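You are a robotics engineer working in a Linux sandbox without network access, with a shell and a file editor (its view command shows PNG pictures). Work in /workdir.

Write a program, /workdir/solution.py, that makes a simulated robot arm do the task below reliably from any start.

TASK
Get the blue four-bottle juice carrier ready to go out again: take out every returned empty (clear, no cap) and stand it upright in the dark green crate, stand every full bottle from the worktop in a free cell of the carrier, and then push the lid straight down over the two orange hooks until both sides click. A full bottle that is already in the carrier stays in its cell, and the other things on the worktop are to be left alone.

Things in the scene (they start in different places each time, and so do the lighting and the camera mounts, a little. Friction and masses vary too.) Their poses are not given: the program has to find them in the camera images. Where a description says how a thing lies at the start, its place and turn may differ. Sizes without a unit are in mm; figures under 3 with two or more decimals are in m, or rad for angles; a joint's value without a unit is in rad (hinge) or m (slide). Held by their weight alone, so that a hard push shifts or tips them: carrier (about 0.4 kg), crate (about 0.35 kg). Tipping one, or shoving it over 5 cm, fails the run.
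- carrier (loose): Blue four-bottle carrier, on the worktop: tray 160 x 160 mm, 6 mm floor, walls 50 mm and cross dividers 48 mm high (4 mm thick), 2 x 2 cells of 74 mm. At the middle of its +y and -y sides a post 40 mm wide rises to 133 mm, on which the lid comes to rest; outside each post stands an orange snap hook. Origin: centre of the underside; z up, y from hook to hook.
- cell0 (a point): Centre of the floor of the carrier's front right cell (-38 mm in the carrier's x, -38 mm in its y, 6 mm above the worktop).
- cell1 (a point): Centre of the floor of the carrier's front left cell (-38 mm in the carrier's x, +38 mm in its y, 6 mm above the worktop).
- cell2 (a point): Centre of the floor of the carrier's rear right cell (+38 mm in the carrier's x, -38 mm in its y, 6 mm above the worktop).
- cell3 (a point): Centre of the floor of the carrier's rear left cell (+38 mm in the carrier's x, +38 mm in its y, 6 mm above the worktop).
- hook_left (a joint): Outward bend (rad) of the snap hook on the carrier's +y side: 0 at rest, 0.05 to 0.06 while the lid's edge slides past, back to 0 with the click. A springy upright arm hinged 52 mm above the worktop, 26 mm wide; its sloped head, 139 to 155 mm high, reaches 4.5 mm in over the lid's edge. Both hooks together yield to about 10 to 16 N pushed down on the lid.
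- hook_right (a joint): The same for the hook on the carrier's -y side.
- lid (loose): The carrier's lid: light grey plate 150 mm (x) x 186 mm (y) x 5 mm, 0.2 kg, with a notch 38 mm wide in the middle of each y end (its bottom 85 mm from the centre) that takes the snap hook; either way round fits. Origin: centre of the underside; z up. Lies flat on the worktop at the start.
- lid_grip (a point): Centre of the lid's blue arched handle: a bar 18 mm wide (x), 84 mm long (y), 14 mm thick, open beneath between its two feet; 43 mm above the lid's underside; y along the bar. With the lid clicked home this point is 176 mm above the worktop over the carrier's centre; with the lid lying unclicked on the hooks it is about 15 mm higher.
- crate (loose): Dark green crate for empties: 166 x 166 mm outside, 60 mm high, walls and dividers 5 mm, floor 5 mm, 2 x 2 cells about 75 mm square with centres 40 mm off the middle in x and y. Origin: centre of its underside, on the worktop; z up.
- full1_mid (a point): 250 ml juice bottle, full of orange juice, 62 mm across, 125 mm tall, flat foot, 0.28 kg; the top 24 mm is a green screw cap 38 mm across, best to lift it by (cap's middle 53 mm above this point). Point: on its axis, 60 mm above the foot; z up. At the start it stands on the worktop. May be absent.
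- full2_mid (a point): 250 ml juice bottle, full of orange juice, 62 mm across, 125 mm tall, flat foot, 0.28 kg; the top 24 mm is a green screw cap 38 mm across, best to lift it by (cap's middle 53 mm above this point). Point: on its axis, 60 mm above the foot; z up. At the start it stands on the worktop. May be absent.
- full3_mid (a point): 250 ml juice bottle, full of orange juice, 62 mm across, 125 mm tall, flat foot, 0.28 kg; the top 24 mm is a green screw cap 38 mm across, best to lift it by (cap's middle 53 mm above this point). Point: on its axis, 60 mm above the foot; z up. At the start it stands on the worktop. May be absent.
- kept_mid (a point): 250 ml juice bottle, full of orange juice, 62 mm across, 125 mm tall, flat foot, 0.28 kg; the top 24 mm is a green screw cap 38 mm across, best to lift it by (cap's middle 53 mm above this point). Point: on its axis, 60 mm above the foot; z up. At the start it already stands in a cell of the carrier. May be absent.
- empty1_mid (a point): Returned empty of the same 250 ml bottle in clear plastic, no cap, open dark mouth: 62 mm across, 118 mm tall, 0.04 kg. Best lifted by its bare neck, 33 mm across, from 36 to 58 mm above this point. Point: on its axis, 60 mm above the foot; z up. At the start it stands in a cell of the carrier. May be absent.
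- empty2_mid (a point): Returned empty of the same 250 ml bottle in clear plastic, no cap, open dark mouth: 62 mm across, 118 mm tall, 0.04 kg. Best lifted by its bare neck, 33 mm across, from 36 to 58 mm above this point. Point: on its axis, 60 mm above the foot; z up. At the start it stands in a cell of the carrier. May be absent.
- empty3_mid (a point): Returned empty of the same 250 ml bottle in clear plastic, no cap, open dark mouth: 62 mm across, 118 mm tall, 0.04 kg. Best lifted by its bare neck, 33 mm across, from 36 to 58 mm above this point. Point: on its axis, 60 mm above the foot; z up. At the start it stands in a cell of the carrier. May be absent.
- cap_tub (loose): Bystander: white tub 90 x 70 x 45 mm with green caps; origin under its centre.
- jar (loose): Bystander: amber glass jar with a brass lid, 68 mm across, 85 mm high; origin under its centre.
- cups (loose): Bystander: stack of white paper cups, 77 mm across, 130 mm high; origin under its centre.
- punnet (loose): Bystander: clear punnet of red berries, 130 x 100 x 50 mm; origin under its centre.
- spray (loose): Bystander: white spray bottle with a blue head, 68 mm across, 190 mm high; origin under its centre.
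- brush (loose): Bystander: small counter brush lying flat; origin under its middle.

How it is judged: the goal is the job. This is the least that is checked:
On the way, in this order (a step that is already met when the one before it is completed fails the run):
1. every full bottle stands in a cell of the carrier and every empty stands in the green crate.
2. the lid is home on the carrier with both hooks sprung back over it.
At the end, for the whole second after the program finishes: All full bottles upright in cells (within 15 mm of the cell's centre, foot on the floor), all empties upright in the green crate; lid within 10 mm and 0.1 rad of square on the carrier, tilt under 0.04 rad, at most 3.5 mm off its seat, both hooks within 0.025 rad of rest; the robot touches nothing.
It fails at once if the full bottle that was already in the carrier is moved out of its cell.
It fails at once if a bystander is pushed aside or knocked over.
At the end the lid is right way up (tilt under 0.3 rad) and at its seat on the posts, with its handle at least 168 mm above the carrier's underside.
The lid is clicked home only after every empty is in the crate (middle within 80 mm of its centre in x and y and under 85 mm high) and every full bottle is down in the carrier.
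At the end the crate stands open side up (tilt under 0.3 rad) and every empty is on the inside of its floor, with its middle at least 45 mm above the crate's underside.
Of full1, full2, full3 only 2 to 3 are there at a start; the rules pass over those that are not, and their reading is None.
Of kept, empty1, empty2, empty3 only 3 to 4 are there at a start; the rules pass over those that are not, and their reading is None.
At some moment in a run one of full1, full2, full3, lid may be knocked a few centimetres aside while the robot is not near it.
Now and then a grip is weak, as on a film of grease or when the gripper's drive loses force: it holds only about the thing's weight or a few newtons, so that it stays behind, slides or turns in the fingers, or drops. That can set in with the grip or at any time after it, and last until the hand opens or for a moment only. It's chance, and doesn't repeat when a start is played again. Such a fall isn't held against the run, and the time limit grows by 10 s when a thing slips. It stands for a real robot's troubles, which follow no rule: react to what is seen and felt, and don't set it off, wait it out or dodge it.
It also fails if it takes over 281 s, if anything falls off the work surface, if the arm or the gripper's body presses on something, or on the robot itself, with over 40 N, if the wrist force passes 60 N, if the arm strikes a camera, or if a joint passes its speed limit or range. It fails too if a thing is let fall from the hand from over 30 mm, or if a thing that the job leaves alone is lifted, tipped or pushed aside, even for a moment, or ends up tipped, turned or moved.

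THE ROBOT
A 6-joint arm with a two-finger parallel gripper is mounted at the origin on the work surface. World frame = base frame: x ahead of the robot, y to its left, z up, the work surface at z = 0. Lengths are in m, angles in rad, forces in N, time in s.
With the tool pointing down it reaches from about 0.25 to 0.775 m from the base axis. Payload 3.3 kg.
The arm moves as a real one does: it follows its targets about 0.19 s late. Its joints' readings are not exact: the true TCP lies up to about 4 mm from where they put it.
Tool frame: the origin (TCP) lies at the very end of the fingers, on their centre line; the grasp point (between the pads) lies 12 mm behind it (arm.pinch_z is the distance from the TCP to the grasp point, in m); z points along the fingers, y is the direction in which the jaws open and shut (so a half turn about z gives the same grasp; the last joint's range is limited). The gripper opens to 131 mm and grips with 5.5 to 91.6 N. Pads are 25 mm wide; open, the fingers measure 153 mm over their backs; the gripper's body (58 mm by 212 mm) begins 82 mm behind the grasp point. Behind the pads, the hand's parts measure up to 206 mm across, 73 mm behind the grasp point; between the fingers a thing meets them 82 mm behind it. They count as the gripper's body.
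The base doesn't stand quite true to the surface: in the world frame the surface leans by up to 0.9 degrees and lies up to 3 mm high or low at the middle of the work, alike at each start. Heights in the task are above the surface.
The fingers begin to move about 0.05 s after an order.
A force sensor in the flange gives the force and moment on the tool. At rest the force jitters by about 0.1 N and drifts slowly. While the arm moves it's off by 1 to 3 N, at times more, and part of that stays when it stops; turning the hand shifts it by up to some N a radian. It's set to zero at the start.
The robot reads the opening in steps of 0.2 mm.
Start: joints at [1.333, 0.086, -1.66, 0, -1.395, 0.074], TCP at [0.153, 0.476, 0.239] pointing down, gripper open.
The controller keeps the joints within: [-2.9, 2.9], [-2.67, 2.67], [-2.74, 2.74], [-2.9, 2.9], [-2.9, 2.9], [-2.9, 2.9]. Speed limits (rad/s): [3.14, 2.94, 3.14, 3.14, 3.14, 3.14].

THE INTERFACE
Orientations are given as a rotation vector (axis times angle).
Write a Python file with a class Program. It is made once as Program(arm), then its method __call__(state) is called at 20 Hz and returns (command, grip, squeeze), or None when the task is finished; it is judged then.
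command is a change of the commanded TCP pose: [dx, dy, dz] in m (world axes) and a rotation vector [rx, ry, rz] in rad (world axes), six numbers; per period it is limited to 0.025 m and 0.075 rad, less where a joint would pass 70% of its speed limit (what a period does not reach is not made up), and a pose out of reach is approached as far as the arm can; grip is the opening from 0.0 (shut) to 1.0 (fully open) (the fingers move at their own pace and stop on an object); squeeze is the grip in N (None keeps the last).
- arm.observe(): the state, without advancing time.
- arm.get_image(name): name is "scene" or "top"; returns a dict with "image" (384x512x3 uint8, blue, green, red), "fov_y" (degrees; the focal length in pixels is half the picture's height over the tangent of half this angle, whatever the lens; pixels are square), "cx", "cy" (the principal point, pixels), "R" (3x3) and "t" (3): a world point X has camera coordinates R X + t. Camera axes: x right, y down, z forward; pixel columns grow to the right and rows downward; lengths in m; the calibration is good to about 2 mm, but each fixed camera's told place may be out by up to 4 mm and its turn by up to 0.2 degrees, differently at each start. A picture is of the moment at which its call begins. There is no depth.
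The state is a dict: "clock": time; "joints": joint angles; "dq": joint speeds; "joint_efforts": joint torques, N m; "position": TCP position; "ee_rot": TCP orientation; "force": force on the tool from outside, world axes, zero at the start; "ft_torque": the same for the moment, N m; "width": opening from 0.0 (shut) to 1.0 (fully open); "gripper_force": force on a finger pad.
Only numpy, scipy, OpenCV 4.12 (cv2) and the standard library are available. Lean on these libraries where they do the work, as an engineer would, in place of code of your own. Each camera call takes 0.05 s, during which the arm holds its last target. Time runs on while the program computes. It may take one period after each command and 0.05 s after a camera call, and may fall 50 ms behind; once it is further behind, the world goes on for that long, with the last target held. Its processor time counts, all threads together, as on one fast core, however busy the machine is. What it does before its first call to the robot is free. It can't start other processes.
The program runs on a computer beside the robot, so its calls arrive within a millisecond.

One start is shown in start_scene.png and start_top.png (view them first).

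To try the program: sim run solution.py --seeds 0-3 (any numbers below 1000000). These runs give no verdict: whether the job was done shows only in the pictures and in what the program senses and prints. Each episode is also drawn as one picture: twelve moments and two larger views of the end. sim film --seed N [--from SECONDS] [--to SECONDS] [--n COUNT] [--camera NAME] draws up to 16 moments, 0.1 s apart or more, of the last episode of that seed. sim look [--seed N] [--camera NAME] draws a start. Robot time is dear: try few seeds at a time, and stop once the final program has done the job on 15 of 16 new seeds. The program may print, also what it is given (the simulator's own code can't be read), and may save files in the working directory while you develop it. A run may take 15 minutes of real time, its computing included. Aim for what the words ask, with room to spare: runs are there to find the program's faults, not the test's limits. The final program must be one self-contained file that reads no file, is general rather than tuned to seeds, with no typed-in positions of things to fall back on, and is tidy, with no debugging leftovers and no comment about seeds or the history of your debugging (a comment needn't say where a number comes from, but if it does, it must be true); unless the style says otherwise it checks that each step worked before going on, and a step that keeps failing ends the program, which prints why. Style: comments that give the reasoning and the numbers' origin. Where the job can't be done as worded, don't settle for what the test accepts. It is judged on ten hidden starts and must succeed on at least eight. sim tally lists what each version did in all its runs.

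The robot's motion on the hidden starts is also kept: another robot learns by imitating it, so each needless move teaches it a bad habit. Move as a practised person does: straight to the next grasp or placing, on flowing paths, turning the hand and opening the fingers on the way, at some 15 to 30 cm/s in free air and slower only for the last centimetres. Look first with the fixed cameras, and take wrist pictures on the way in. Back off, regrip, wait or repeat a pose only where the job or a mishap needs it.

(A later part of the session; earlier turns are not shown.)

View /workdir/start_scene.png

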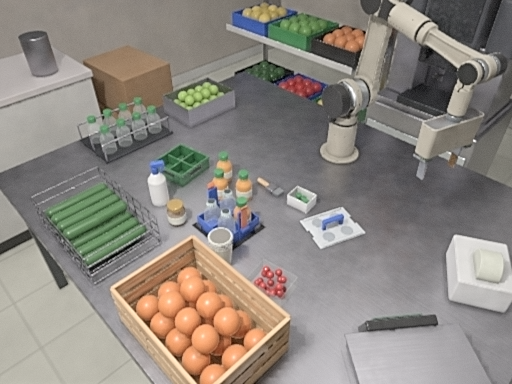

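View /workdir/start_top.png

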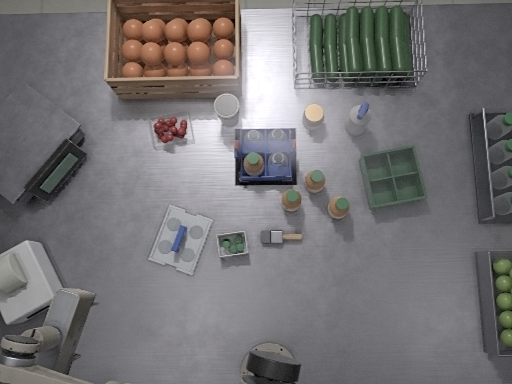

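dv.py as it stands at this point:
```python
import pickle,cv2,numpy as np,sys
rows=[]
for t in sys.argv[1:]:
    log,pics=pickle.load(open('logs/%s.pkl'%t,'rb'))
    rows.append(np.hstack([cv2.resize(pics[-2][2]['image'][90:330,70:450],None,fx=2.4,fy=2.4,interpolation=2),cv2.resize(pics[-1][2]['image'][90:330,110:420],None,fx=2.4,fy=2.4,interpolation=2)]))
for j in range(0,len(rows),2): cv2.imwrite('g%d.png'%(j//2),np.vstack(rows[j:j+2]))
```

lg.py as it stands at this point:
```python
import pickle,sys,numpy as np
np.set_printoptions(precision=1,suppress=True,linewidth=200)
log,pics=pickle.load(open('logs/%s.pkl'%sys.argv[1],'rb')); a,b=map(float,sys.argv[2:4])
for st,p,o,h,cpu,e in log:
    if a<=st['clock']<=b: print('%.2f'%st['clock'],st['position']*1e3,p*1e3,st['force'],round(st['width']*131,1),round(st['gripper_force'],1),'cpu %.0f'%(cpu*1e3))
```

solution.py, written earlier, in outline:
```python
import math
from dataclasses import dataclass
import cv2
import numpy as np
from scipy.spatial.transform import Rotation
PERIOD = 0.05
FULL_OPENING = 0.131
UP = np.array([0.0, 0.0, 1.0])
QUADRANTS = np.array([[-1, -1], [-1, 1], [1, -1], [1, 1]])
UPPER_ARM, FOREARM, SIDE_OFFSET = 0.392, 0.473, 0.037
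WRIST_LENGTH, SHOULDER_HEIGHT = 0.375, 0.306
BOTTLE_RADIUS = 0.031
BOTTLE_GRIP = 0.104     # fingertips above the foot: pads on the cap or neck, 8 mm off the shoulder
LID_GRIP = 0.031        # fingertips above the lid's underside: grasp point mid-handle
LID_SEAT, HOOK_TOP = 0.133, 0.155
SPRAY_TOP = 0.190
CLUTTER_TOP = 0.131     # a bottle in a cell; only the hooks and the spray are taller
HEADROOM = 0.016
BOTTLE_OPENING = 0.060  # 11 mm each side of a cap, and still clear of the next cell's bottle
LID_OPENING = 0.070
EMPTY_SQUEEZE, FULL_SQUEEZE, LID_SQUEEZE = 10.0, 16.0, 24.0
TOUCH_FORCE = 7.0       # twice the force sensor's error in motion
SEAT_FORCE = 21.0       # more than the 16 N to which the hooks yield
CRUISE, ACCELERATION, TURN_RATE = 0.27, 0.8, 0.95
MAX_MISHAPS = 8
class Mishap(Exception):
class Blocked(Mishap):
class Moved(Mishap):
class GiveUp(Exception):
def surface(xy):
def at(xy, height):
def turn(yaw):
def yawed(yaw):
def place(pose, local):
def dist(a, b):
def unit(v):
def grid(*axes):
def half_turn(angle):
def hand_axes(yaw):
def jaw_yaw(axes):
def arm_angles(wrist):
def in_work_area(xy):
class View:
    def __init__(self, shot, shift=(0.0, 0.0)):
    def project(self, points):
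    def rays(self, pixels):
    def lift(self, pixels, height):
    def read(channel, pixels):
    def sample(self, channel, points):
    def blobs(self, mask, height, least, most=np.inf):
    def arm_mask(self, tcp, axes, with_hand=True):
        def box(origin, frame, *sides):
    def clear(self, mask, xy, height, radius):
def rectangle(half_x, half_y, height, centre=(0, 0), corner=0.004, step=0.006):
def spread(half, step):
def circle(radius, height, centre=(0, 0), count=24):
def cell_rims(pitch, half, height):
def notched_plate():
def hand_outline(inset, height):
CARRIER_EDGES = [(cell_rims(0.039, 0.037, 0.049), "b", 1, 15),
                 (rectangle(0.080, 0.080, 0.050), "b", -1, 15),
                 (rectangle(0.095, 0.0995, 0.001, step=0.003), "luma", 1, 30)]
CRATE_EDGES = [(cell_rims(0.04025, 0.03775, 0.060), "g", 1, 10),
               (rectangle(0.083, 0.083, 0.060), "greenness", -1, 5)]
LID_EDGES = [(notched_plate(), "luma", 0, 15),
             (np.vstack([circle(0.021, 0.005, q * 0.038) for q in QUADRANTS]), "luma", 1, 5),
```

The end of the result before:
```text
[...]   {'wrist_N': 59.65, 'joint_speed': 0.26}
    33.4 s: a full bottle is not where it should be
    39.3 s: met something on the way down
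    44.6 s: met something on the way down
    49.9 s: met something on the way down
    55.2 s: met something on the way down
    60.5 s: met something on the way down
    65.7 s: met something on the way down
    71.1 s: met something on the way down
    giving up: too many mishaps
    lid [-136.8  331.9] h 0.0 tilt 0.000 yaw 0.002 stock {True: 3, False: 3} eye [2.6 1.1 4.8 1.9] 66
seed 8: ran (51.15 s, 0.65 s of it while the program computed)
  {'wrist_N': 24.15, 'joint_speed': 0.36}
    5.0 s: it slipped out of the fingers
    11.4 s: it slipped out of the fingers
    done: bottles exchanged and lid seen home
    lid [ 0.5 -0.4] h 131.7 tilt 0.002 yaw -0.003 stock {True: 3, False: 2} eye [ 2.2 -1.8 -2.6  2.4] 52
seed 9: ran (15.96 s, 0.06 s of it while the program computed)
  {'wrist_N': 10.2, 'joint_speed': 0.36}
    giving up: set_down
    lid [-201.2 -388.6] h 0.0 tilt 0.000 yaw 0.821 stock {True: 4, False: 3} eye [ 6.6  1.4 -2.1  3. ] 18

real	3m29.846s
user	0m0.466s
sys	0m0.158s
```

```bash
cd /workdir; python3 dv.py s0 s3 s6 s7 s9; python3 lg.py s0 22.8 24.4 | cut -c1-90; echo; python3 lg.py s3 38 40| cut -c1-90;echo;  python3 lg.py s9 14.6 16| cut -c1-90; echo; python3 lg.py s8 4 5.1| cut -c1-90; echo;  python3 lg.py s8 10.4 11.5| cut -c1-90
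```

View /workdir/g0.png

View /workdir/g1.png

View /workdir/g2.png

```text
22.80 [ 594.5 -209.9  177.1] [ 626.4 -173.8  148.9] [-5.4  0.4 -0.3] 60.0 0.0 cpu 0
22.85 [ 602.5 -201.2  174.3] [ 629.2 -171.   140.5] [-3.4  0.3 -0.3] 60.0 0.0 cpu 0
22.90 [ 609.2 -192.9  170.1] [ 630.5 -169.7  132.6] [-5.2  1.3  1.3] 60.0 0.0 cpu 1
22.95 [ 615.4 -185.8  164.1] [ 630.8 -169.3  126. ] [-6.   1.3  1.2] 60.0 0.0 cpu 0
23.00 [ 621.  -180.4  156.4] [ 630.8 -169.3  120.6] [-5.9  0.1  0.9] 60.0 0.0 cpu 0
23.05 [ 624.8 -176.3  148. ] [ 630.8 -169.3  115.9] [-6.4 -0.1  0.4] 60.0 0.0 cpu 0
23.10 [ 628.1 -173.8  140.7] [ 630.8 -169.3  111.5] [-5.3  1.4  0. ] 60.0 0.0 cpu 0
23.15 [ 630.2 -172.4  134.1] [ 630.8 -169.3  107.7] [-4.5  0.9 -0.5] 60.0 0.0 cpu 1
23.20 [ 631.  -171.5  127.9] [ 630.8 -169.3  105. ] [-6.5  0.7  0.2] 60.0 0.0 cpu 0
23.25 [ 631.  -170.9  122.1] [ 630.8 -169.3  103.5] [-5.1 -0.5 -0. ] 60.0 0.0 cpu 0
23.30 [ 630.8 -170.6  117.1] [ 630.8 -169.3  103. ] [-4.6  0.   0.5] 60.0 0.0 cpu 0
23.35 [ 630.6 -170.4  112.8] [ 630.8 -169.3  102.9] [-4.7  0.1 -0.6] 60.0 0.0 cpu 0
23.40 [ 630.5 -170.2  109.6] [ 630.8 -169.3  102.9] [-4.9 -0.3 -0.4] 60.0 0.0 cpu 0
23.45 [ 630.5 -170.   107.3] [ 630.8 -169.3  102.9] [-5.6  0.  -0.2] 60.0 0.0 cpu 0
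23.50 [ 630.6 -169.9  105.9] [ 630.8 -169.3  102.9] [-5.2  0.5 -0.5] 60.0 0.0 cpu 0
23.55 [ 630.8 -169.8  105.2] [ 630.8 -169.3  102.9] [-4.5 -0.2  0.1] 60.0 0.0 cpu 1
23.60 [ 631.  -169.8  104.8] [ 630.8 -169.3  102.9] [-4.4 -0.8 -0.2] 60.0 0.0 cpu 21
23.70 [ 631.1 -169.6  104.4] [ 630.8 -169.3  102.9] [-5.4 -1.   0.4] 45.6 0.0 cpu 0
23.75 [ 631.1 -169.5  104.2] [ 630.8 -169.3  102.9] [-6.4 -0.3  1. ] 37.5 16.0 cpu 0
23.80 [ 631.1 -169.5  104.2] [ 630.8 -169.3  103.1] [-5.2 -1.2  2.6] 37.3 16.0 cpu 6
23.85 [ 631.1 -169.5  104.2] [ 630.8 -169.3  104. ] [-5.3 -1.2  2.6] 37.3 16.0 cpu 0
23.90 [ 631.1 -169.5  104.2] [ 630.8 -169.3  106.2] [-5.2 -1.2  3.1] 37.3 16.0 cpu 0
23.95 [ 631.2 -169.4  104.1] [ 630.8 -169.3  110.2] [-4.3 -0.6 -0.6] 37.3 16.0 cpu 0
24.00 [ 631.2 -169.4  104.1] [ 630.8 -169.3  116.2] [-5.1 -0.9 -1.4] 37.3 16.0 cpu 0
24.05 [ 631.2 -169.4  104.1] [ 630.8 -169.3  124.2] [-4.7 -0.8 -1.6] 37.3 16.0 cpu 0
24.10 [ 630.8 -169.3  104.2] [ 630.8 -169.3  134.2] [-3.2 -0.4 -0.3] 37.3 16.0 cpu 1
24.15 [ 629.  -168.8  105.3] [ 630.8 -169.3  145.8] [-4.6  0.1 -2.5] 37.3 16.0 cpu 0
24.20 [ 627.6 -168.4  109.3] [ 630.8 -169.3  158.7] [-5.2 -0.3 -3.7] 37.3 16.0 cpu 0
24.25 [ 627.7 -168.3  116.6] [ 630.8 -169.3  172.1] [-4.4  0.4 -3. ] 36.9 16.0 cpu 0
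24.30 [ 628.5 -168.5  126.7] [ 630.6 -169.2  172.1] [-4.7 -0.3 -1.8] 26.8 0.0 cpu 29
24.40 [ 630.6 -168.9  149.6] [ 629.8 -169.   172.2] [-5.4 -0.2  0.6] 3.3 0.0 cpu 0



4.04 [ 651.9 -182.1  115.3] [ 651.3 -182.5  102.8] [-0.1  1.9 -0. ] 60.0 0.0 cpu 0
4.09 [ 651.6 -182.1  111.4] [ 651.3 -182.5  102.8] [-0.3  1.3 -0.5] 60.0 0.0 cpu 1
4.14 [ 651.4 -182.   108.5] [ 651.3 -182.5  102.8] [ 0.   0.6 -0.7] 60.0 0.0 cpu 0
4.19 [ 651.3 -182.   106.6] [ 651.3 -182.5  102.8] [ 0.   0.7 -0.7] 60.0 0.0 cpu 0
4.24 [ 651.4 -182.   105.5] [ 651.3 -182.5  102.8] [-0.1  0.6 -0.4] 60.0 0.0 cpu 0
4.29 [ 651.5 -182.1  105. ] [ 651.3 -182.5  102.8] [ 0.7  0.9 -0.1] 60.0 0.0 cpu 12
4.39 [ 651.7 -182.3  104.5] [ 651.3 -182.5  102.8] [0.4 1.1 0.5] 45.6 0.0 cpu 0
4.44 [ 651.7 -182.3  104.3] [ 651.3 -182.5  102.8] [1.7 0.4 0.3] 37.5 16.0 cpu 0
4.49 [ 651.7 -182.4  104.2] [ 651.3 -182.5  103.1] [0.2 0.7 3.4] 37.3 16.0 cpu 6
4.54 [ 651.7 -182.4  104.2] [ 651.3 -182.5  104. ] [0.2 1.  3.2] 37.3 16.0 cpu 0
4.59 [ 651.7 -182.4  104.2] [ 651.3 -182.5  106.1] [0.2 1.3 3.4] 37.3 16.0 cpu 0
4.64 [ 651.7 -182.4  104.2] [ 651.3 -182.5  110.1] [-0.6  1.2 -0.5] 37.3 15.0 cpu 0
4.69 [ 651.6 -182.4  104.1] [ 651.3 -182.5  116.1] [0.6 0.3 1.2] 37.5 13.1 cpu 0
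4.74 [ 651.6 -182.4  104.1] [ 651.3 -182.5  124.1] [0.6 0.2 1. ] 37.5 12.9 cpu 0
4.79 [ 651.1 -182.2  104.1] [ 651.3 -182.5  134.1] [ 1.8  0.5 -0.3] 37.5 12.9 cpu 1
4.84 [ 649.4 -181.8  105.2] [ 651.3 -182.5  145.8] [ 1.2  1.5 -2.6] 37.5 12.9 cpu 1
4.89 [ 648.1 -181.4  109.1] [ 651.3 -182.5  158.6] [ 0.9  0.1 -3.1] 37.3 12.9 cpu 0
4.94 [ 648.2 -181.4  116.3] [ 651.3 -182.5  172. ] [-1.1  2.4 -2.4] 37.1 12.9 cpu 0
4.99 [ 649.  -181.6  126.4] [ 651.1 -182.4  172.1] [-0.2  0.1 -1.6] 27.3 0.0 cpu 25
5.09 [ 651.1 -182.1  149.4] [ 650.2 -182.2  172.2] [-1.6  0.5  1. ] 3.3 0.0 cpu 1

10.40 [ 649.2 -178.3  121.3] [ 649.  -180.6  103.3] [-2.1  6.8  0.4] 60.0 0.0 cpu 0
10.45 [ 650.  -178.9  117.5] [ 649.  -180.6  102.9] [-2.   5.5  0.3] 60.0 0.0 cpu 1
10.50 [ 650.  -179.4  113.8] [ 649.  -180.6  102.8] [-3.1  6.  -0.6] 60.0 0.0 cpu 0
10.55 [ 649.6 -179.6  110.5] [ 649.  -180.6  102.8] [-2.5  5.9 -0.8] 60.0 0.0 cpu 0
10.60 [ 649.3 -179.8  108. ] [ 649.  -180.6  102.8] [-1.7  6.4  0.1] 60.0 0.0 cpu 0
10.65 [ 649.1 -180.   106.3] [ 649.  -180.6  102.8] [-2.3  6.   0.8] 60.0 0.0 cpu 0
10.70 [ 649.2 -180.1  105.4] [ 649.  -180.6  102.8] [-2.5  6.   0.1] 60.0 0.0 cpu 0
10.75 [ 649.3 -180.2  104.9] [ 649.  -180.6  102.8] [-1.8  5.7  0. ] 60.0 0.0 cpu 13
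10.85 [ 649.4 -180.4  104.4] [ 649.  -180.6  102.8] [-2.1  5.5  0.1] 45.6 0.0 cpu 0
10.90 [ 649.4 -180.4  104.2] [ 649.  -180.6  102.8] [-2.   4.9 -0.7] 37.5 16.0 cpu 0
10.95 [ 649.5 -180.4  104.2] [ 649.  -180.6  103.1] [-2.   5.7  3.2] 37.5 15.9 cpu 6
11.00 [ 649.5 -180.4  104.2] [ 649.  -180.6  104. ] [-2.1  5.9  3.2] 37.5 15.9 cpu 0
11.05 [ 649.5 -180.4  104.2] [ 649.  -180.6  106.1] [-2.   5.8  3.4] 37.5 15.9 cpu 0
11.10 [ 649.5 -180.4  104.2] [ 649.  -180.6  110.1] [-2.   5.9  3.1] 37.5 15.9 cpu 1
11.15 [ 649.5 -180.4  104.2] [ 649.  -180.6  116.1] [-2.1  6.1  3.2] 37.5 15.9 cpu 0
11.20 [ 649.5 -180.4  104.1] [ 649.  -180.6  124.1] [-2.2  6.   3.2] 37.5 15.9 cpu 0
11.25 [ 648.8 -180.3  104.2] [ 649.  -180.6  134.1] [-2.   4.8  0.3] 37.3 16.0 cpu 0
11.30 [ 647.1 -179.9  105.2] [ 649.  -180.6  145.8] [-1.8  5.9 -2.6] 37.3 16.0 cpu 0
11.35 [ 645.9 -179.7  109.1] [ 649.  -180.6  158.6] [-2.1  5.  -4.3] 37.3 16.0 cpu 0
11.40 [ 645.9 -179.7  116.3] [ 649.  -180.6  172. ] [-2.   5.2 -4.2] 36.9 16.0 cpu 0
11.45 [ 646.7 -179.9  126.4] [ 648.8 -180.5  172.1] [-2.6  6.2 -1.8] 27.0 0.0 cpu 21
```

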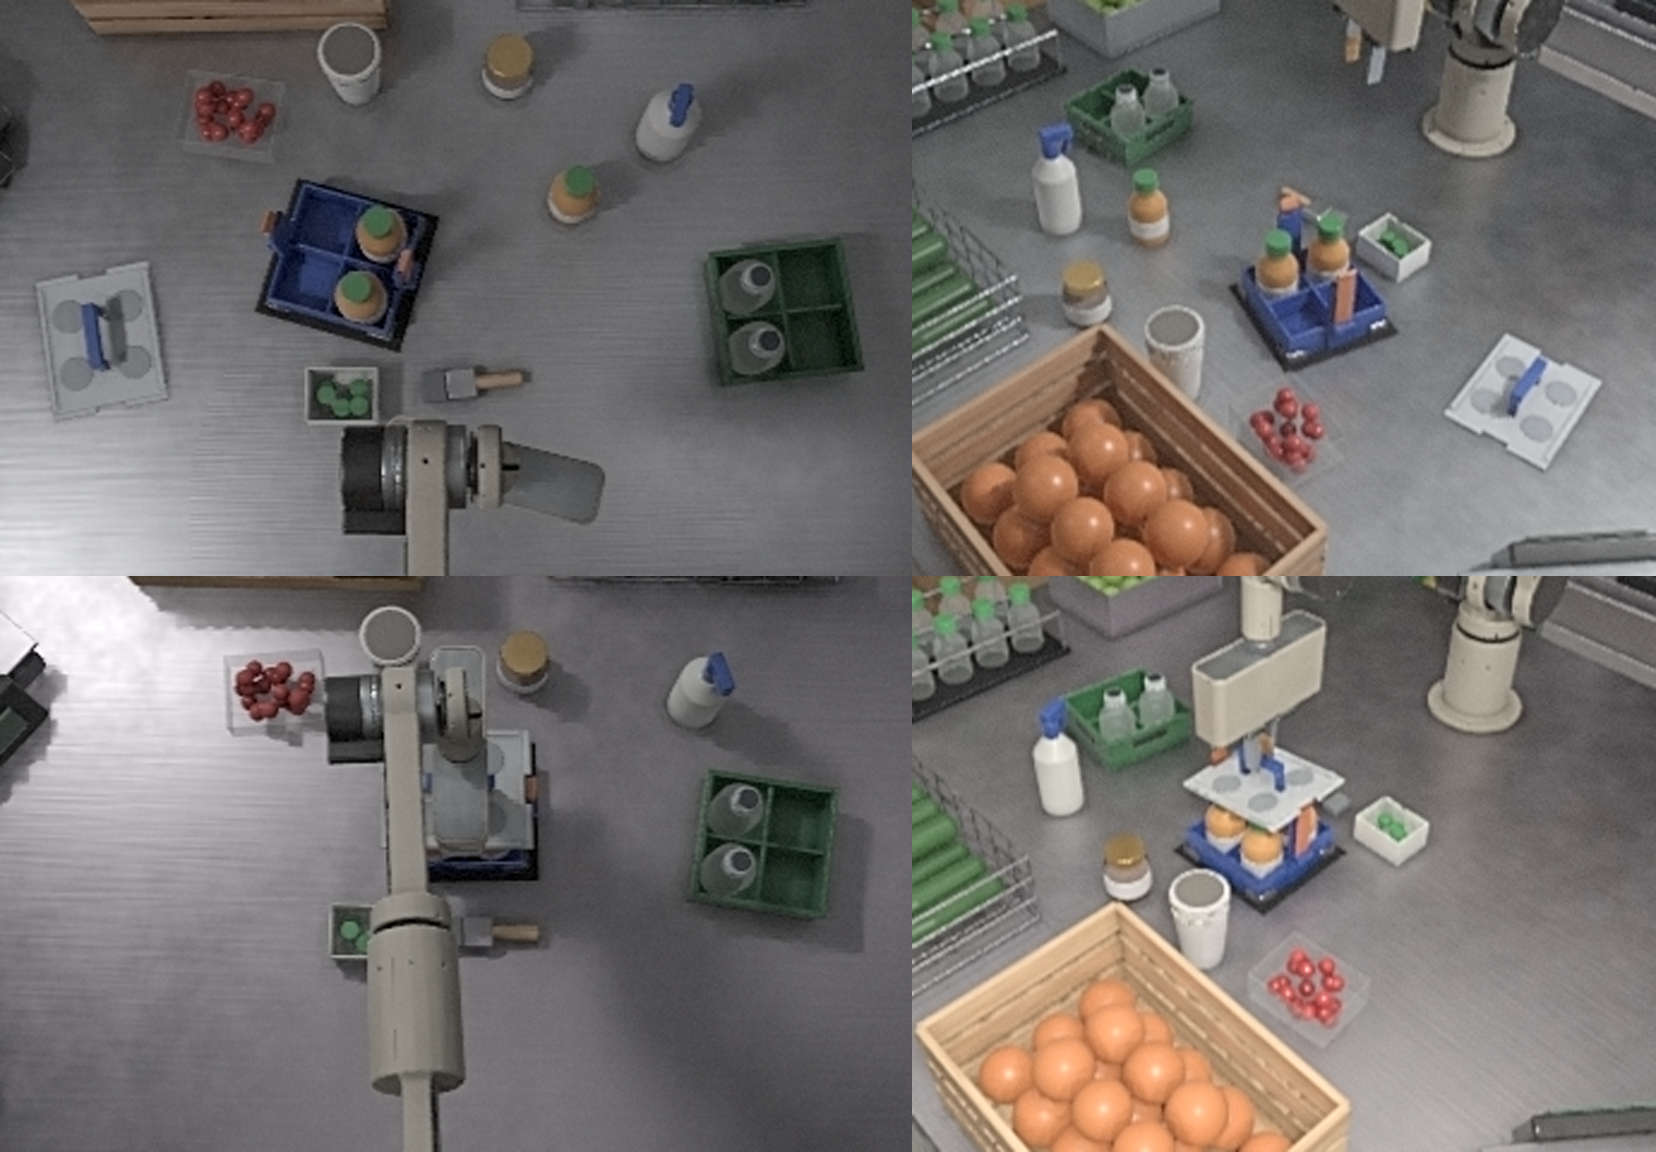

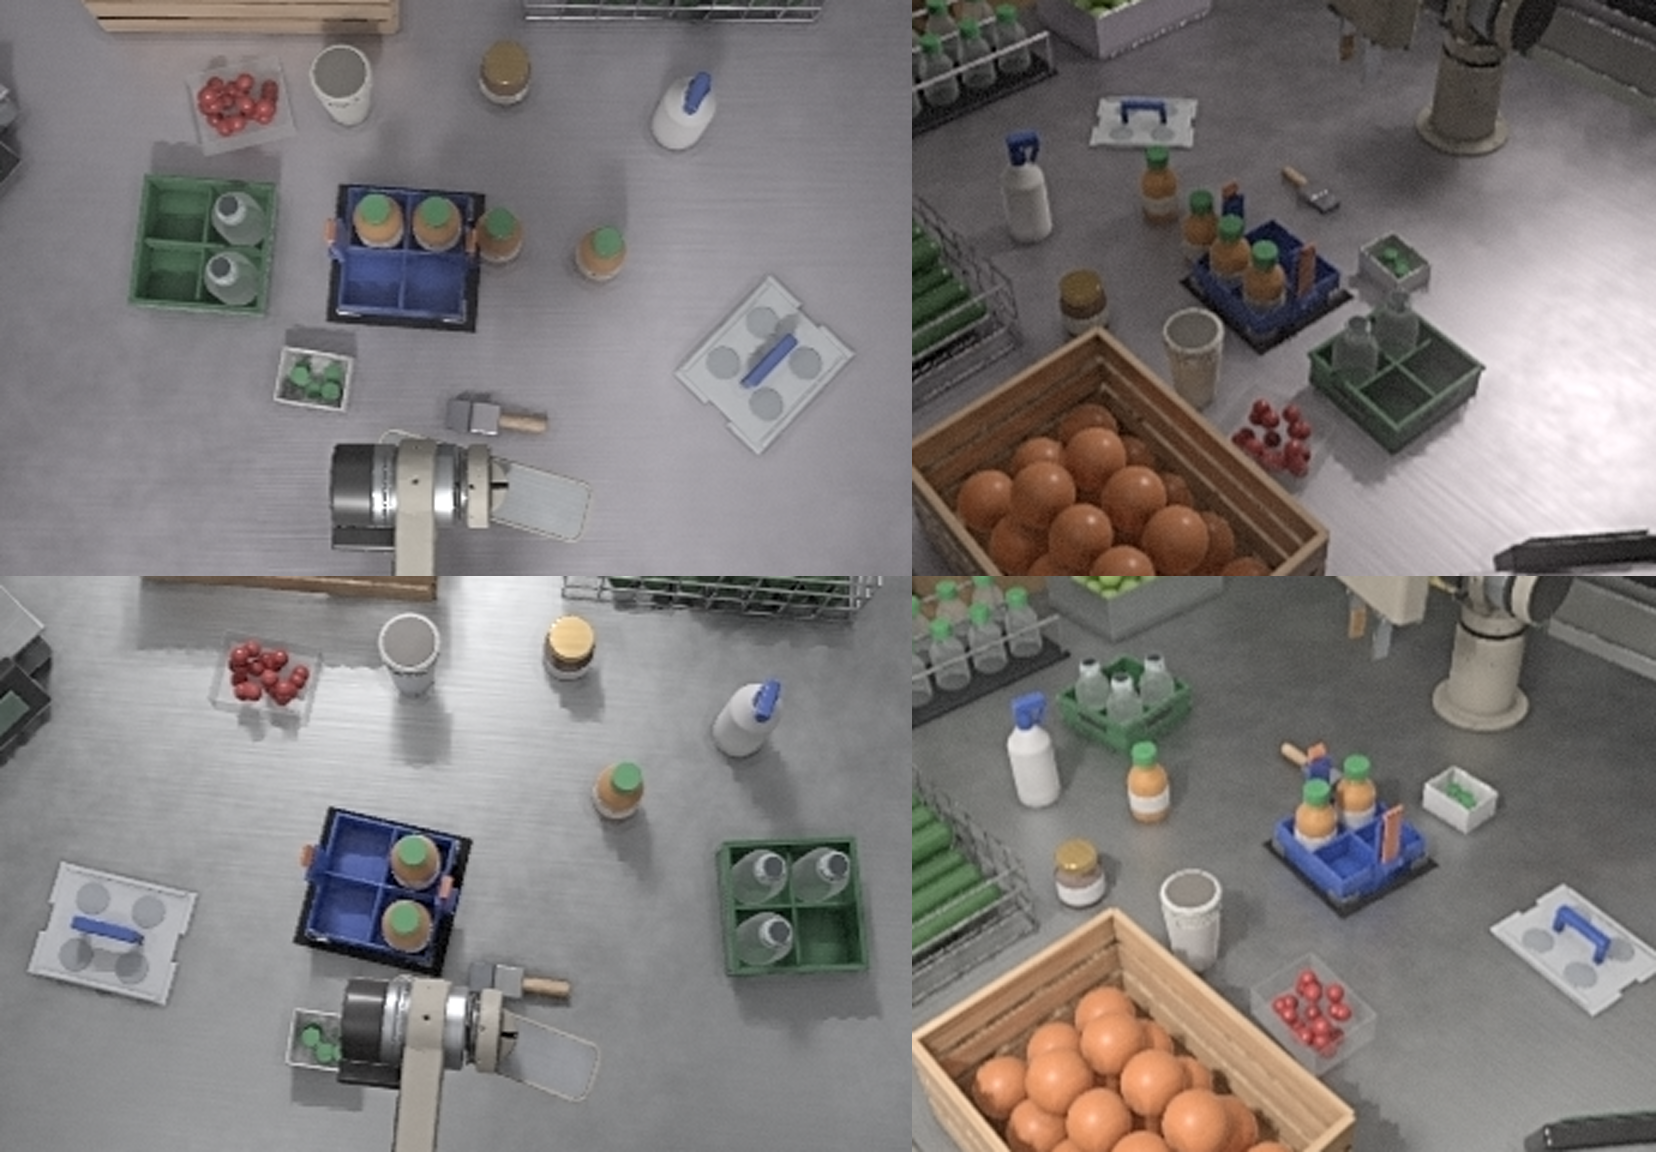

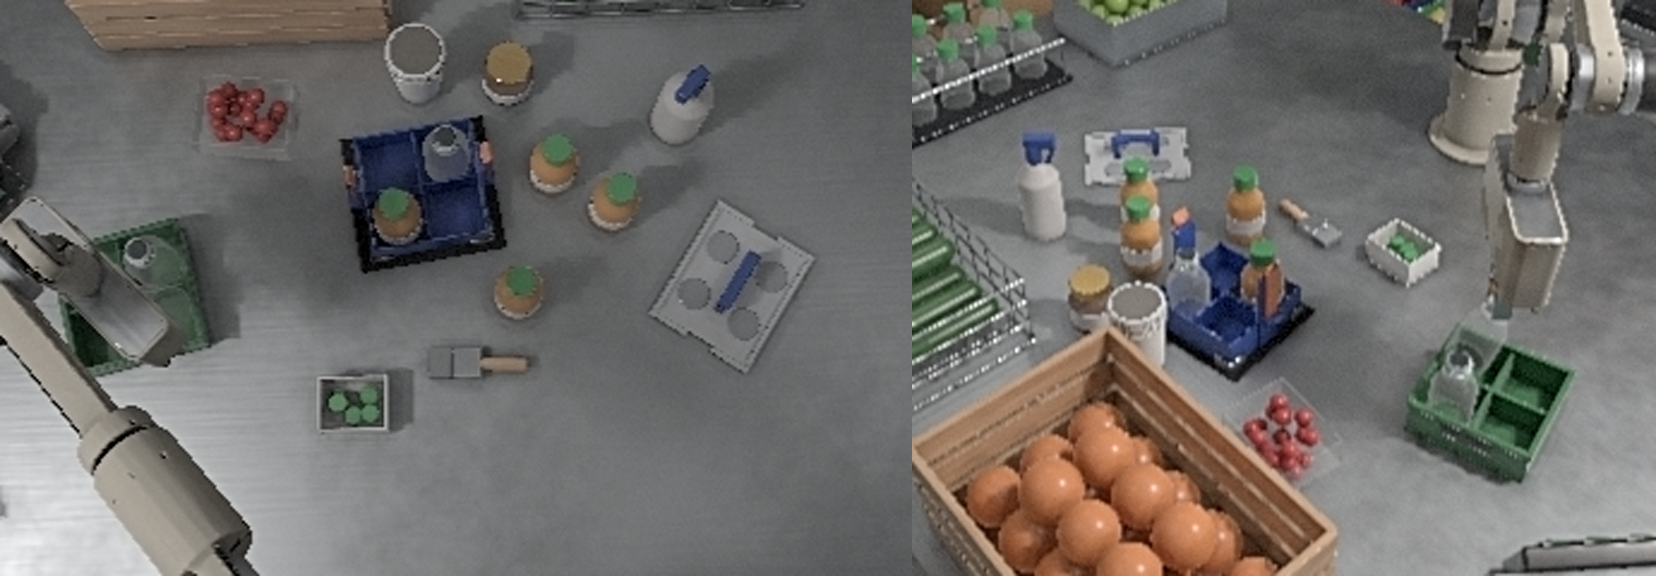

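```bash
cd /workdir; python3 lg.py s0 29.3 30.1 | cut -c1-90; echo; python3 lg.py s3 36.7 40| cut -c1-90;echo;  python3 lg.py s9 13.3 16| cut -c1-90; echo; python3 lg.py s6 20 22.5 | cut -c1-90; cat > t11.py <<'E'
from solution import *
import pickle,sys
np.set_printoptions(precision=3,suppress=True,linewidth=200)
for t in ('s0','s6','s7'):
    log,pics=pickle.load(open('logs/%s.pkl'%t,'rb'))
    w=World(View(pics[0][2]),View(pics[1][2])); v=View(pics[-2][2]); w.survey(v,View(pics[-1][2],w.scene_shift))
    print(t,w.carrier.pose,[(b.full,b.xy,b.cell) for b in w.bottles],[round(fit(v,MOUTH_EDGES,[*c,0],.01,height=.006)[1],2) for tr in w.trays for c in tr.cells])
ims=[]
for t in ('s3','s9'):
    log,pics=pickle.load(open('logs/%s.pkl'%t,'rb'))
    for p in pics[-2:]:
        u,w=View(p[2]).project(p[1]['position']-[0,0,.03]).astype(int); ims.append(cv2.resize(p[2]['image'][w-45:w+45,u-45:u+45],None,fx=5,fy=5,interpolation=2))
cv2.imwrite('g.png',np.hstack(ims))
E
python3 t11.py
```

View /workdir/g.png

```text
29.30 [ 564.8 -129.5  180.5] [ 617.5 -166.7  152.7] [-10.2  -4.    2.1] 60.0 0.0 cpu 0
29.35 [ 577.1 -132.8  177.3] [ 624.3 -168.6  139.6] [-8.8 -2.8  2.4] 60.0 0.0 cpu 33
29.45 [ 599.3 -139.1  166.7] [ 626.2 -169.1  131.7] [-6.9 -3.4  0.8] 60.0 0.0 cpu 0
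29.50 [ 606.8 -141.4  159.9] [ 626.8 -169.3  125.3] [-9.2 -1.3  0.9] 60.0 0.0 cpu 1
29.55 [ 613.3 -143.3  152.2] [ 626.9 -169.3  120. ] [-7.6 -1.7 -0.7] 60.0 0.0 cpu 0
29.60 [ 618.4 -144.7  144.2] [ 626.9 -169.3  115.4] [-8.2 -2.6 -2.1] 60.0 0.0 cpu 0
29.65 [ 621.6 -145.7  136.4] [ 626.9 -169.3  111. ] [-7.4 -2.5 -2. ] 60.0 0.0 cpu 0
29.70 [ 623.7 -146.4  129.6] [ 626.9 -169.3  107.3] [-7.3 -3.  -3.2] 60.0 0.0 cpu 0
29.75 [ 625.9 -147.2  124.5] [ 626.9 -169.3  104.7] [-8.8 -1.4 -0.4] 60.0 0.0 cpu 0
29.80 [ 627.8 -148.1  121.3] [ 626.9 -169.3  121.3] [-16.6   0.6  34.8] 60.0 18.1 cpu 0
29.85 [ 628.  -149.2  120.3] [ 626.9 -169.3  121.5] [-17.9   3.   49.6] 60.0 25.0 cpu 32
29.95 [ 628.9 -149.7  120.4] [ 626.9 -169.3  122.4] [-16.8   1.4  33.3] 60.0 16.8 cpu 0
30.00 [ 629.2 -149.8  120.7] [ 626.9 -169.3  124.6] [-15.4   0.2  26.2] 60.0 13.4 cpu 0
30.05 [ 629.7 -150.   121. ] [ 626.6 -169.3  128.5] [-13.9  -0.9  22.4] 60.0 11.4 cpu 0
30.10 [ 629.6 -150.   121.3] [ 625.7 -169.   134.4] [-12.7  -1.7  16.1] 60.0 7.9 cpu 0

36.70 [523.3 168.4 231.5] [538.5 105.4 229.7] [-2.   2.2 -2.8] 17.9 24.0 cpu 0
36.75 [526.8 155.4 231.5] [541.9  92.4 229.7] [-0.7 -0.1 -3. ] 17.9 24.0 cpu 0
36.80 [530.3 142.3 231.5] [545.4  79.4 229.4] [-1.1  1.7 -2.1] 17.9 24.0 cpu 0
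36.85 [533.6 129.2 231.5] [548.9  66.4 228.2] [-2.2  0.1 -3.3] 17.9 24.0 cpu 0
36.90 [536.6 116.1 231.5] [552.3  53.6 225.8] [-0.9  0.1 -1.4] 17.9 24.0 cpu 0
36.95 [539.4 102.8 231.4] [555.5  41.8 222. ] [ 0.3  0.4 -2.6] 17.9 24.0 cpu 0
37.00 [542.1  89.7 231.1] [558.2  31.6 216.5] [-1.4 -1.2 -2.3] 17.9 24.0 cpu 0
37.05 [544.8  76.8 230.3] [560.3  23.8 209.8] [-1.4 -1.5 -1.6] 17.9 24.0 cpu 0
37.10 [547.8  64.4 228.3] [561.6  18.8 202.8] [ 0.9 -1.3 -1.2] 17.9 24.0 cpu 0
37.15 [551.2  52.9 225.1] [562.4  15.9 196.5] [ 0.4 -1.  -2. ] 17.9 24.0 cpu 0
37.20 [554.7  42.9 221.3] [562.8  14.5 191.7] [ 0.2 -0.4 -2.8] 17.9 24.0 cpu 0
37.25 [558.1  34.6 217. ] [562.9  13.9 188.4] [ 0.4  0.  -2.2] 17.9 24.0 cpu 0
37.30 [560.7  28.2 211.7] [563.   13.6 186.1] [ 1.   0.4 -0.9] 17.9 24.0 cpu 0
37.35 [561.9  23.5 205.5] [563.   13.4 184.3] [ 0.9 -0.5 -0.6] 17.9 24.0 cpu 0
37.40 [562.1  20.1 199.4] [563.1  13.3 182.5] [ 1.7 -0.6 -2.5] 17.9 24.0 cpu 0
37.45 [562.   17.9 194.3] [563.1  13.3 180.8] [ 0.8 -0.5 -2.1] 17.9 24.0 cpu 0
37.50 [562.1  16.5 190.4] [563.1  13.2 179. ] [ 0.4  0.2 -2.4] 17.9 24.0 cpu 0
37.55 [562.3  15.7 187.6] [563.1  13.2 177.3] [ 0.4 -0.  -2.9] 17.9 24.0 cpu 0
37.60 [562.7  15.1 185.4] [563.1  13.2 175.5] [-1.3 -1.6  1.4] 17.9 24.0 cpu 0
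37.65 [563.   14.7 183.7] [563.1  13.2 173.8] [-0.1 -1.4  2.4] 17.9 24.0 cpu 0
37.70 [563.4  14.4 182.1] [563.1  13.2 172. ] [-1.2 -1.7  1.4] 17.9 24.0 cpu 0
37.75 [563.5  14.2 180.2] [563.1  13.2 170.3] [-1.3 -1.   1.4] 17.9 24.0 cpu 1
37.80 [563.5  14.  178.3] [563.1  13.2 168.5] [-1.3 -1.   2.7] 17.9 24.0 cpu 1
37.85 [563.5  13.8 176.2] [563.1  13.2 166.8] [-1.  -2.2  2.1] 17.9 24.0 cpu 1
37.90 [563.6  13.7 174.5] [563.1  13.2 174.5] [-0.5 -1.4 20. ] 17.9 24.0 cpu 0
37.95 [564.1  13.6 174.1] [563.1  13.2 174.5] [-5.2 -0.9 27. ] 17.9 24.0 cpu 0

13.31 [554.1 269.9 304.6] [519.7 323.  302.2] [-0.9  1.5 -0.4] 32.5 10.0 cpu 0
13.36 [546.7 281.2 304.6] [512.2 334.3 301.5] [-1.4  1.1 -1.2] 32.5 10.0 cpu 0
13.41 [539.3 292.4 304.6] [504.9 345.4 299.8] [-2.   2.6 -1.2] 32.5 10.0 cpu 0
13.46 [532.  303.7 304.5] [497.8 356.2 296.7] [-1.8  2.8 -1.6] 32.5 10.0 cpu 0
13.51 [524.7 314.9 304.2] [491.5 365.8 292.1] [-1.   3.1 -1.4] 32.5 10.0 cpu 0
13.56 [517.4 326.2 303.5] [486.2 373.7 285.8] [-1.6  3.5 -1.2] 32.5 10.0 cpu 0
13.61 [510.3 337.2 301.9] [482.3 379.7 278.2] [-0.4  3.9 -0.6] 32.5 10.0 cpu 0
13.66 [503.6 347.8 299.4] [479.7 383.6 269.1] [-1.1  3.1 -1.3] 32.5 10.0 cpu 0
13.71 [497.4 357.3 295.9] [478.4 385.6 258.5] [-1.2  2.1 -0.6] 32.5 10.0 cpu 0
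13.76 [492.  365.6 291.4] [478.2 385.9 246.4] [-1.   4.5 -0.6] 32.5 10.0 cpu 0
13.81 [487.8 372.5 285.4] [478.2 385.9 233.5] [-1.   3.7  0.6] 32.5 10.0 cpu 0
13.86 [484.6 377.6 277.6] [478.2 385.9 220.2] [-1.4  4.1  0.4] 32.5 10.0 cpu 0
13.91 [482.4 381.  268.1] [478.2 385.9 207.6] [-1.9  2.4  0.9] 32.5 10.0 cpu 0
13.96 [481.  383.1 257.2] [478.2 385.9 196.2] [-0.8  3.2 -0.3] 32.5 10.0 cpu 0
14.01 [480.2 384.3 245.3] [478.2 385.9 186.6] [-2.6  3.8  0.1] 32.5 10.0 cpu 0
14.06 [479.6 384.9 233.1] [478.2 385.9 179. ] [-1.2  2.8  0.2] 32.5 10.0 cpu 0
14.11 [479.2 385.1 221. ] [478.2 385.9 173.3] [-1.6  4.9  0.1] 32.5 10.0 cpu 0
14.16 [478.9 385.1 209.8] [478.2 385.9 168.8] [-0.8  3.  -2. ] 32.5 10.0 cpu 0
14.21 [478.6 385.1 199.8] [478.2 385.9 165.1] [-1.7  2.3 -1.1] 32.5 10.0 cpu 0
14.26 [478.5 385.  191.2] [478.2 385.9 161.6] [-2.   3.2 -2.5] 32.5 10.0 cpu 0
14.31 [478.4 385.1 184.2] [478.2 385.9 158.1] [-1.3  3.4 -2. ] 32.5 10.0 cpu 0
14.36 [478.6 385.3 178.2] [478.2 385.9 154.6] [-0.4  3.1 -1.1] 32.5 10.0 cpu 0
14.41 [478.8 385.6 172.9] [478.2 385.9 151.1] [ 0.2  2.3 -1.1] 32.5 10.0 cpu 0
14.46 [478.9 385.8 168.1] [478.2 385.9 147.6] [-0.8  2.6 -1.1] 32.5 10.0 cpu 0
14.51 [479.5 386.7 164.4] [478.2 385.9 164.4] [-0.5  7.  10. ] 32.5 10.1 cpu 0
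14.56 [479.7 387.1 161.1] [478.2 385.9 164.4] [-0.2  6.   4.8] 32.5 10.1 cpu 0

20.02 [585.2 129.2 199.4] [579.5  67.  197.1] [-0.8  1.3  2. ] 60.0 0.0 cpu 0
20.07 [583.9 115.8 199.4] [578.1  53.6 197.1] [-1.2  2.2  0.5] 60.0 0.0 cpu 0
20.12 [582.5 102.3 199.4] [576.1  33.4 197.1] [-1.1 -0.2  1. ] 60.0 0.0 cpu 0
20.17 [581.1  88.8 199.4] [574.   13.1 197.1] [-1.2  1.   1.2] 60.0 0.0 cpu 34
20.27 [578.3  61.  199.4] [572.6  -0.3 197.1] [-1.7 -0.5  0.4] 60.0 0.0 cpu 0
20.32 [576.9  48.4 199.4] [571.3 -13.8 197.1] [-2.1  2.8 -0.8] 60.0 0.0 cpu 0
20.37 [575.6  35.4 199.5] [569.9 -27.2 197. ] [-1.6  1.8 -0.8] 60.0 0.0 cpu 0
20.42 [574.3  22.  199.4] [568.6 -40.6 196.4] [-0.3  1.4  0.7] 60.0 0.0 cpu 0
20.47 [572.9   8.5 199.4] [566.6 -60.5 193.5] [-0.4  1.6  0.3] 60.0 0.0 cpu 0
20.52 [571.5  -5.1 199.4] [566.6 -60.5 193.5] [-2.1  2.2  0.4] 60.0 0.0 cpu 22
20.62 [568.9 -32.7 198.3] [566.6 -60.5 193.5] [-3.  -1.7  0.1] 60.0 0.0 cpu 0
20.67 [567.6 -43.4 197.4] [566.6 -60.5 193.5] [-2.  -1.2 -0.4] 60.0 0.0 cpu 0
20.72 [566.8 -50.4 196.6] [566.6 -60.7 193.4] [-2.1 -1.3  0.5] 60.0 0.0 cpu 6
20.77 [566.5 -54.6 196. ] [566.6 -61.5 193.1] [-1.5 -0.8  0.9] 60.0 0.0 cpu 0
20.82 [566.5 -56.9 195.6] [566.5 -63.5 192.3] [-1.5 -0.4  0. ] 60.0 0.0 cpu 0
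20.87 [566.5 -58.2 195.4] [566.3 -67.2 190.8] [-1.4 -0.4  0.7] 60.0 0.0 cpu 0
20.92 [566.6 -59.1 195.2] [566.  -72.  188.9] [-1.4  0.8  0.4] 60.0 0.0 cpu 0
20.97 [566.7 -60.5 194.9] [565.8 -77.5 186.4] [-2.1  1.7  0.4] 60.0 0.0 cpu 0
21.02 [566.8 -62.6 194.5] [565.4 -83.9 177.6] [-1.9  0.7  0.4] 60.0 0.0 cpu 0
21.07 [566.9 -65.8 193.9] [565.1 -87.8 163.8] [-1.3  1.2  0.4] 60.0 0.0 cpu 31
21.17 [567.  -74.5 188.7] [565.1 -89.2 153.2] [-1.6  0.3  1. ] 60.0 0.0 cpu 0
21.22 [566.7 -78.5 184. ] [565.  -89.8 142.9] [-0.7  0.9  0.8] 60.0 0.0 cpu 0
21.27 [566.8 -82.  177.2] [565. -90. 134.] [-1.4  1.4  1.2] 60.0 0.0 cpu 0
21.32 [566.5 -84.8 168.6] [565. -90. 127.] [-0.6  0.5  0.4] 60.0 0.0 cpu 0
21.37 [566.  -86.8 159. ] [565.  -90.  121.5] [-0.3  0.7  0.1] 60.0 0.0 cpu 0
21.42 [565.4 -88.1 149.5] [565.  -90.  116.7] [-1.4  0.7 -0. ] 60.0 0.0 cpu 0
21.47 [564.8 -89.  140.8] [565.  -90.  112.3] [-0.1  0.9  0. ] 60.0 0.0 cpu 0
21.52 [564.5 -89.4 133.2] [565.  -90.  108.4] [-0.2  1.  -0.2] 60.0 0.0 cpu 1
21.57 [564.5 -89.6 126.7] [565.  -90.  105.5] [-1.4 -0.5  0.1] 60.0 0.0 cpu 0
21.62 [564.6 -89.7 121.2] [565.  -90.  103.9] [-1.1  0.  -0. ] 60.0 0.0 cpu 0
21.67 [564.8 -89.8 116.5] [565.  -90.  103.4] [-1.6  1.  -0. ] 60.0 0.0 cpu 0
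21.72 [564.9 -89.8 112.6] [565.  -90.  103.3] [-2.4  0.7  0.7] 60.0 0.0 cpu 0
21.77 [564.9 -89.8 109.5] [565.  -90.  103.3] [-1.6  0.5  0.8] 60.0 0.0 cpu 0
21.82 [564.9 -89.8 107.3] [565.  -90.  103.3] [-1.2  1.4  0. ] 60.0 0.0 cpu 0
21.87 [565.  -89.8 105.9] [565.  -90.  103.3] [-1.2  0.4  0.5] 60.0 0.0 cpu 0
21.92 [565.1 -89.8 105.2] [565.  -90.  103.3] [-1.4  1.2  0.3] 60.0 0.0 cpu 16
22.02 [565.4 -89.8 104.7] [565.  -90.  103.3] [-1.2  0.8  0.1] 45.6 0.0 cpu 0
22.07 [565.4 -89.8 104.5] [565.  -90.  103.3] [-1.7  1.1  0.2] 34.7 0.0 cpu 0
22.12 [565.6 -89.8 104.5] [565.  -90.  103.3] [-0.6  0.3  0.7] 23.3 0.4 cpu 0
22.17 [565.6 -89.9 104.4] [565.  -90.  103.3] [-1.8 -3.   1.8] 11.8 2.2 cpu 0
22.22 [565.6 -90.  104.3] [565.  -90.  103.3] [-1.9 -0.9  1.1] 4.1 1.2 cpu 0
22.27 [565.4 -90.  104.2] [565.  -90.  103.3] [-1.9 -1.5  1.4] 1.5 1.1 cpu 0
22.32 [565.3 -90.1 104.1] [565.  -90.  103.3] [-1.8 -1.9  2.2] 0.6 1.4 cpu 0
22.37 [565.3 -90.1 104. ] [565.  -90.  103.5] [-1.6 -1.8  2.2] 0.6 1.3 cpu 18
22.47 [565.3 -90.1 104. ] [565.  -90.  104.4] [-1.6 -1.9  2.5] 0.6 1.4 cpu 0
s0 [ 0.55   0.137 -0.295] [(True, array([ 0.628, -0.164]), None), (True, array([0.579, 0.087]), 2), (True, array([0.497, 0.114]), 0), (False, array([ 0.422, -0.387]), 1), (False, array([ 0.501, -0.381]), 3)] [np.float32(0.25), np.float32(0.39), np.float32(0.25), np.float32(0.31), np.float32(0.2), np.float32(0.71), np.float32(0.2), np.float32(0.71)]
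s6 [ 0.559  0.055 -0.061] [(True, array([ 0.561, -0.201]), None), (True, array([0.598, 0.091]), 3), (True, array([ 0.584, -0.067]), None), (True, array([0.596, 0.015]), 2), (False, array([0.522, 0.279]), 0), (False, array([0.6  , 0.274]), 2)] [np.float32(0.12), np.float32(0.09), np.float32(0.06), np.float32(0.07), np.float32(0.67), np.float32(0.26), np.float32(0.64), np.float32(0.22)]
s7 [ 0.467  0.105 -0.139] [(True, array([ 0.621, -0.193]), None), (True, array([0.417, 0.066]), 0), (True, array([0.501, 0.064]), 2), (False, array([ 0.442, -0.389]), 1), (False, array([ 0.531, -0.458]), 2), (False, array([ 0.522, -0.379]), 3)] [np.float32(0.17), np.float32(0.23), np.float32(0.17), np.float32(0.39), np.float32(0.18), np.float32(0.65), np.float32(0.63), np.float32(0.61)]
```

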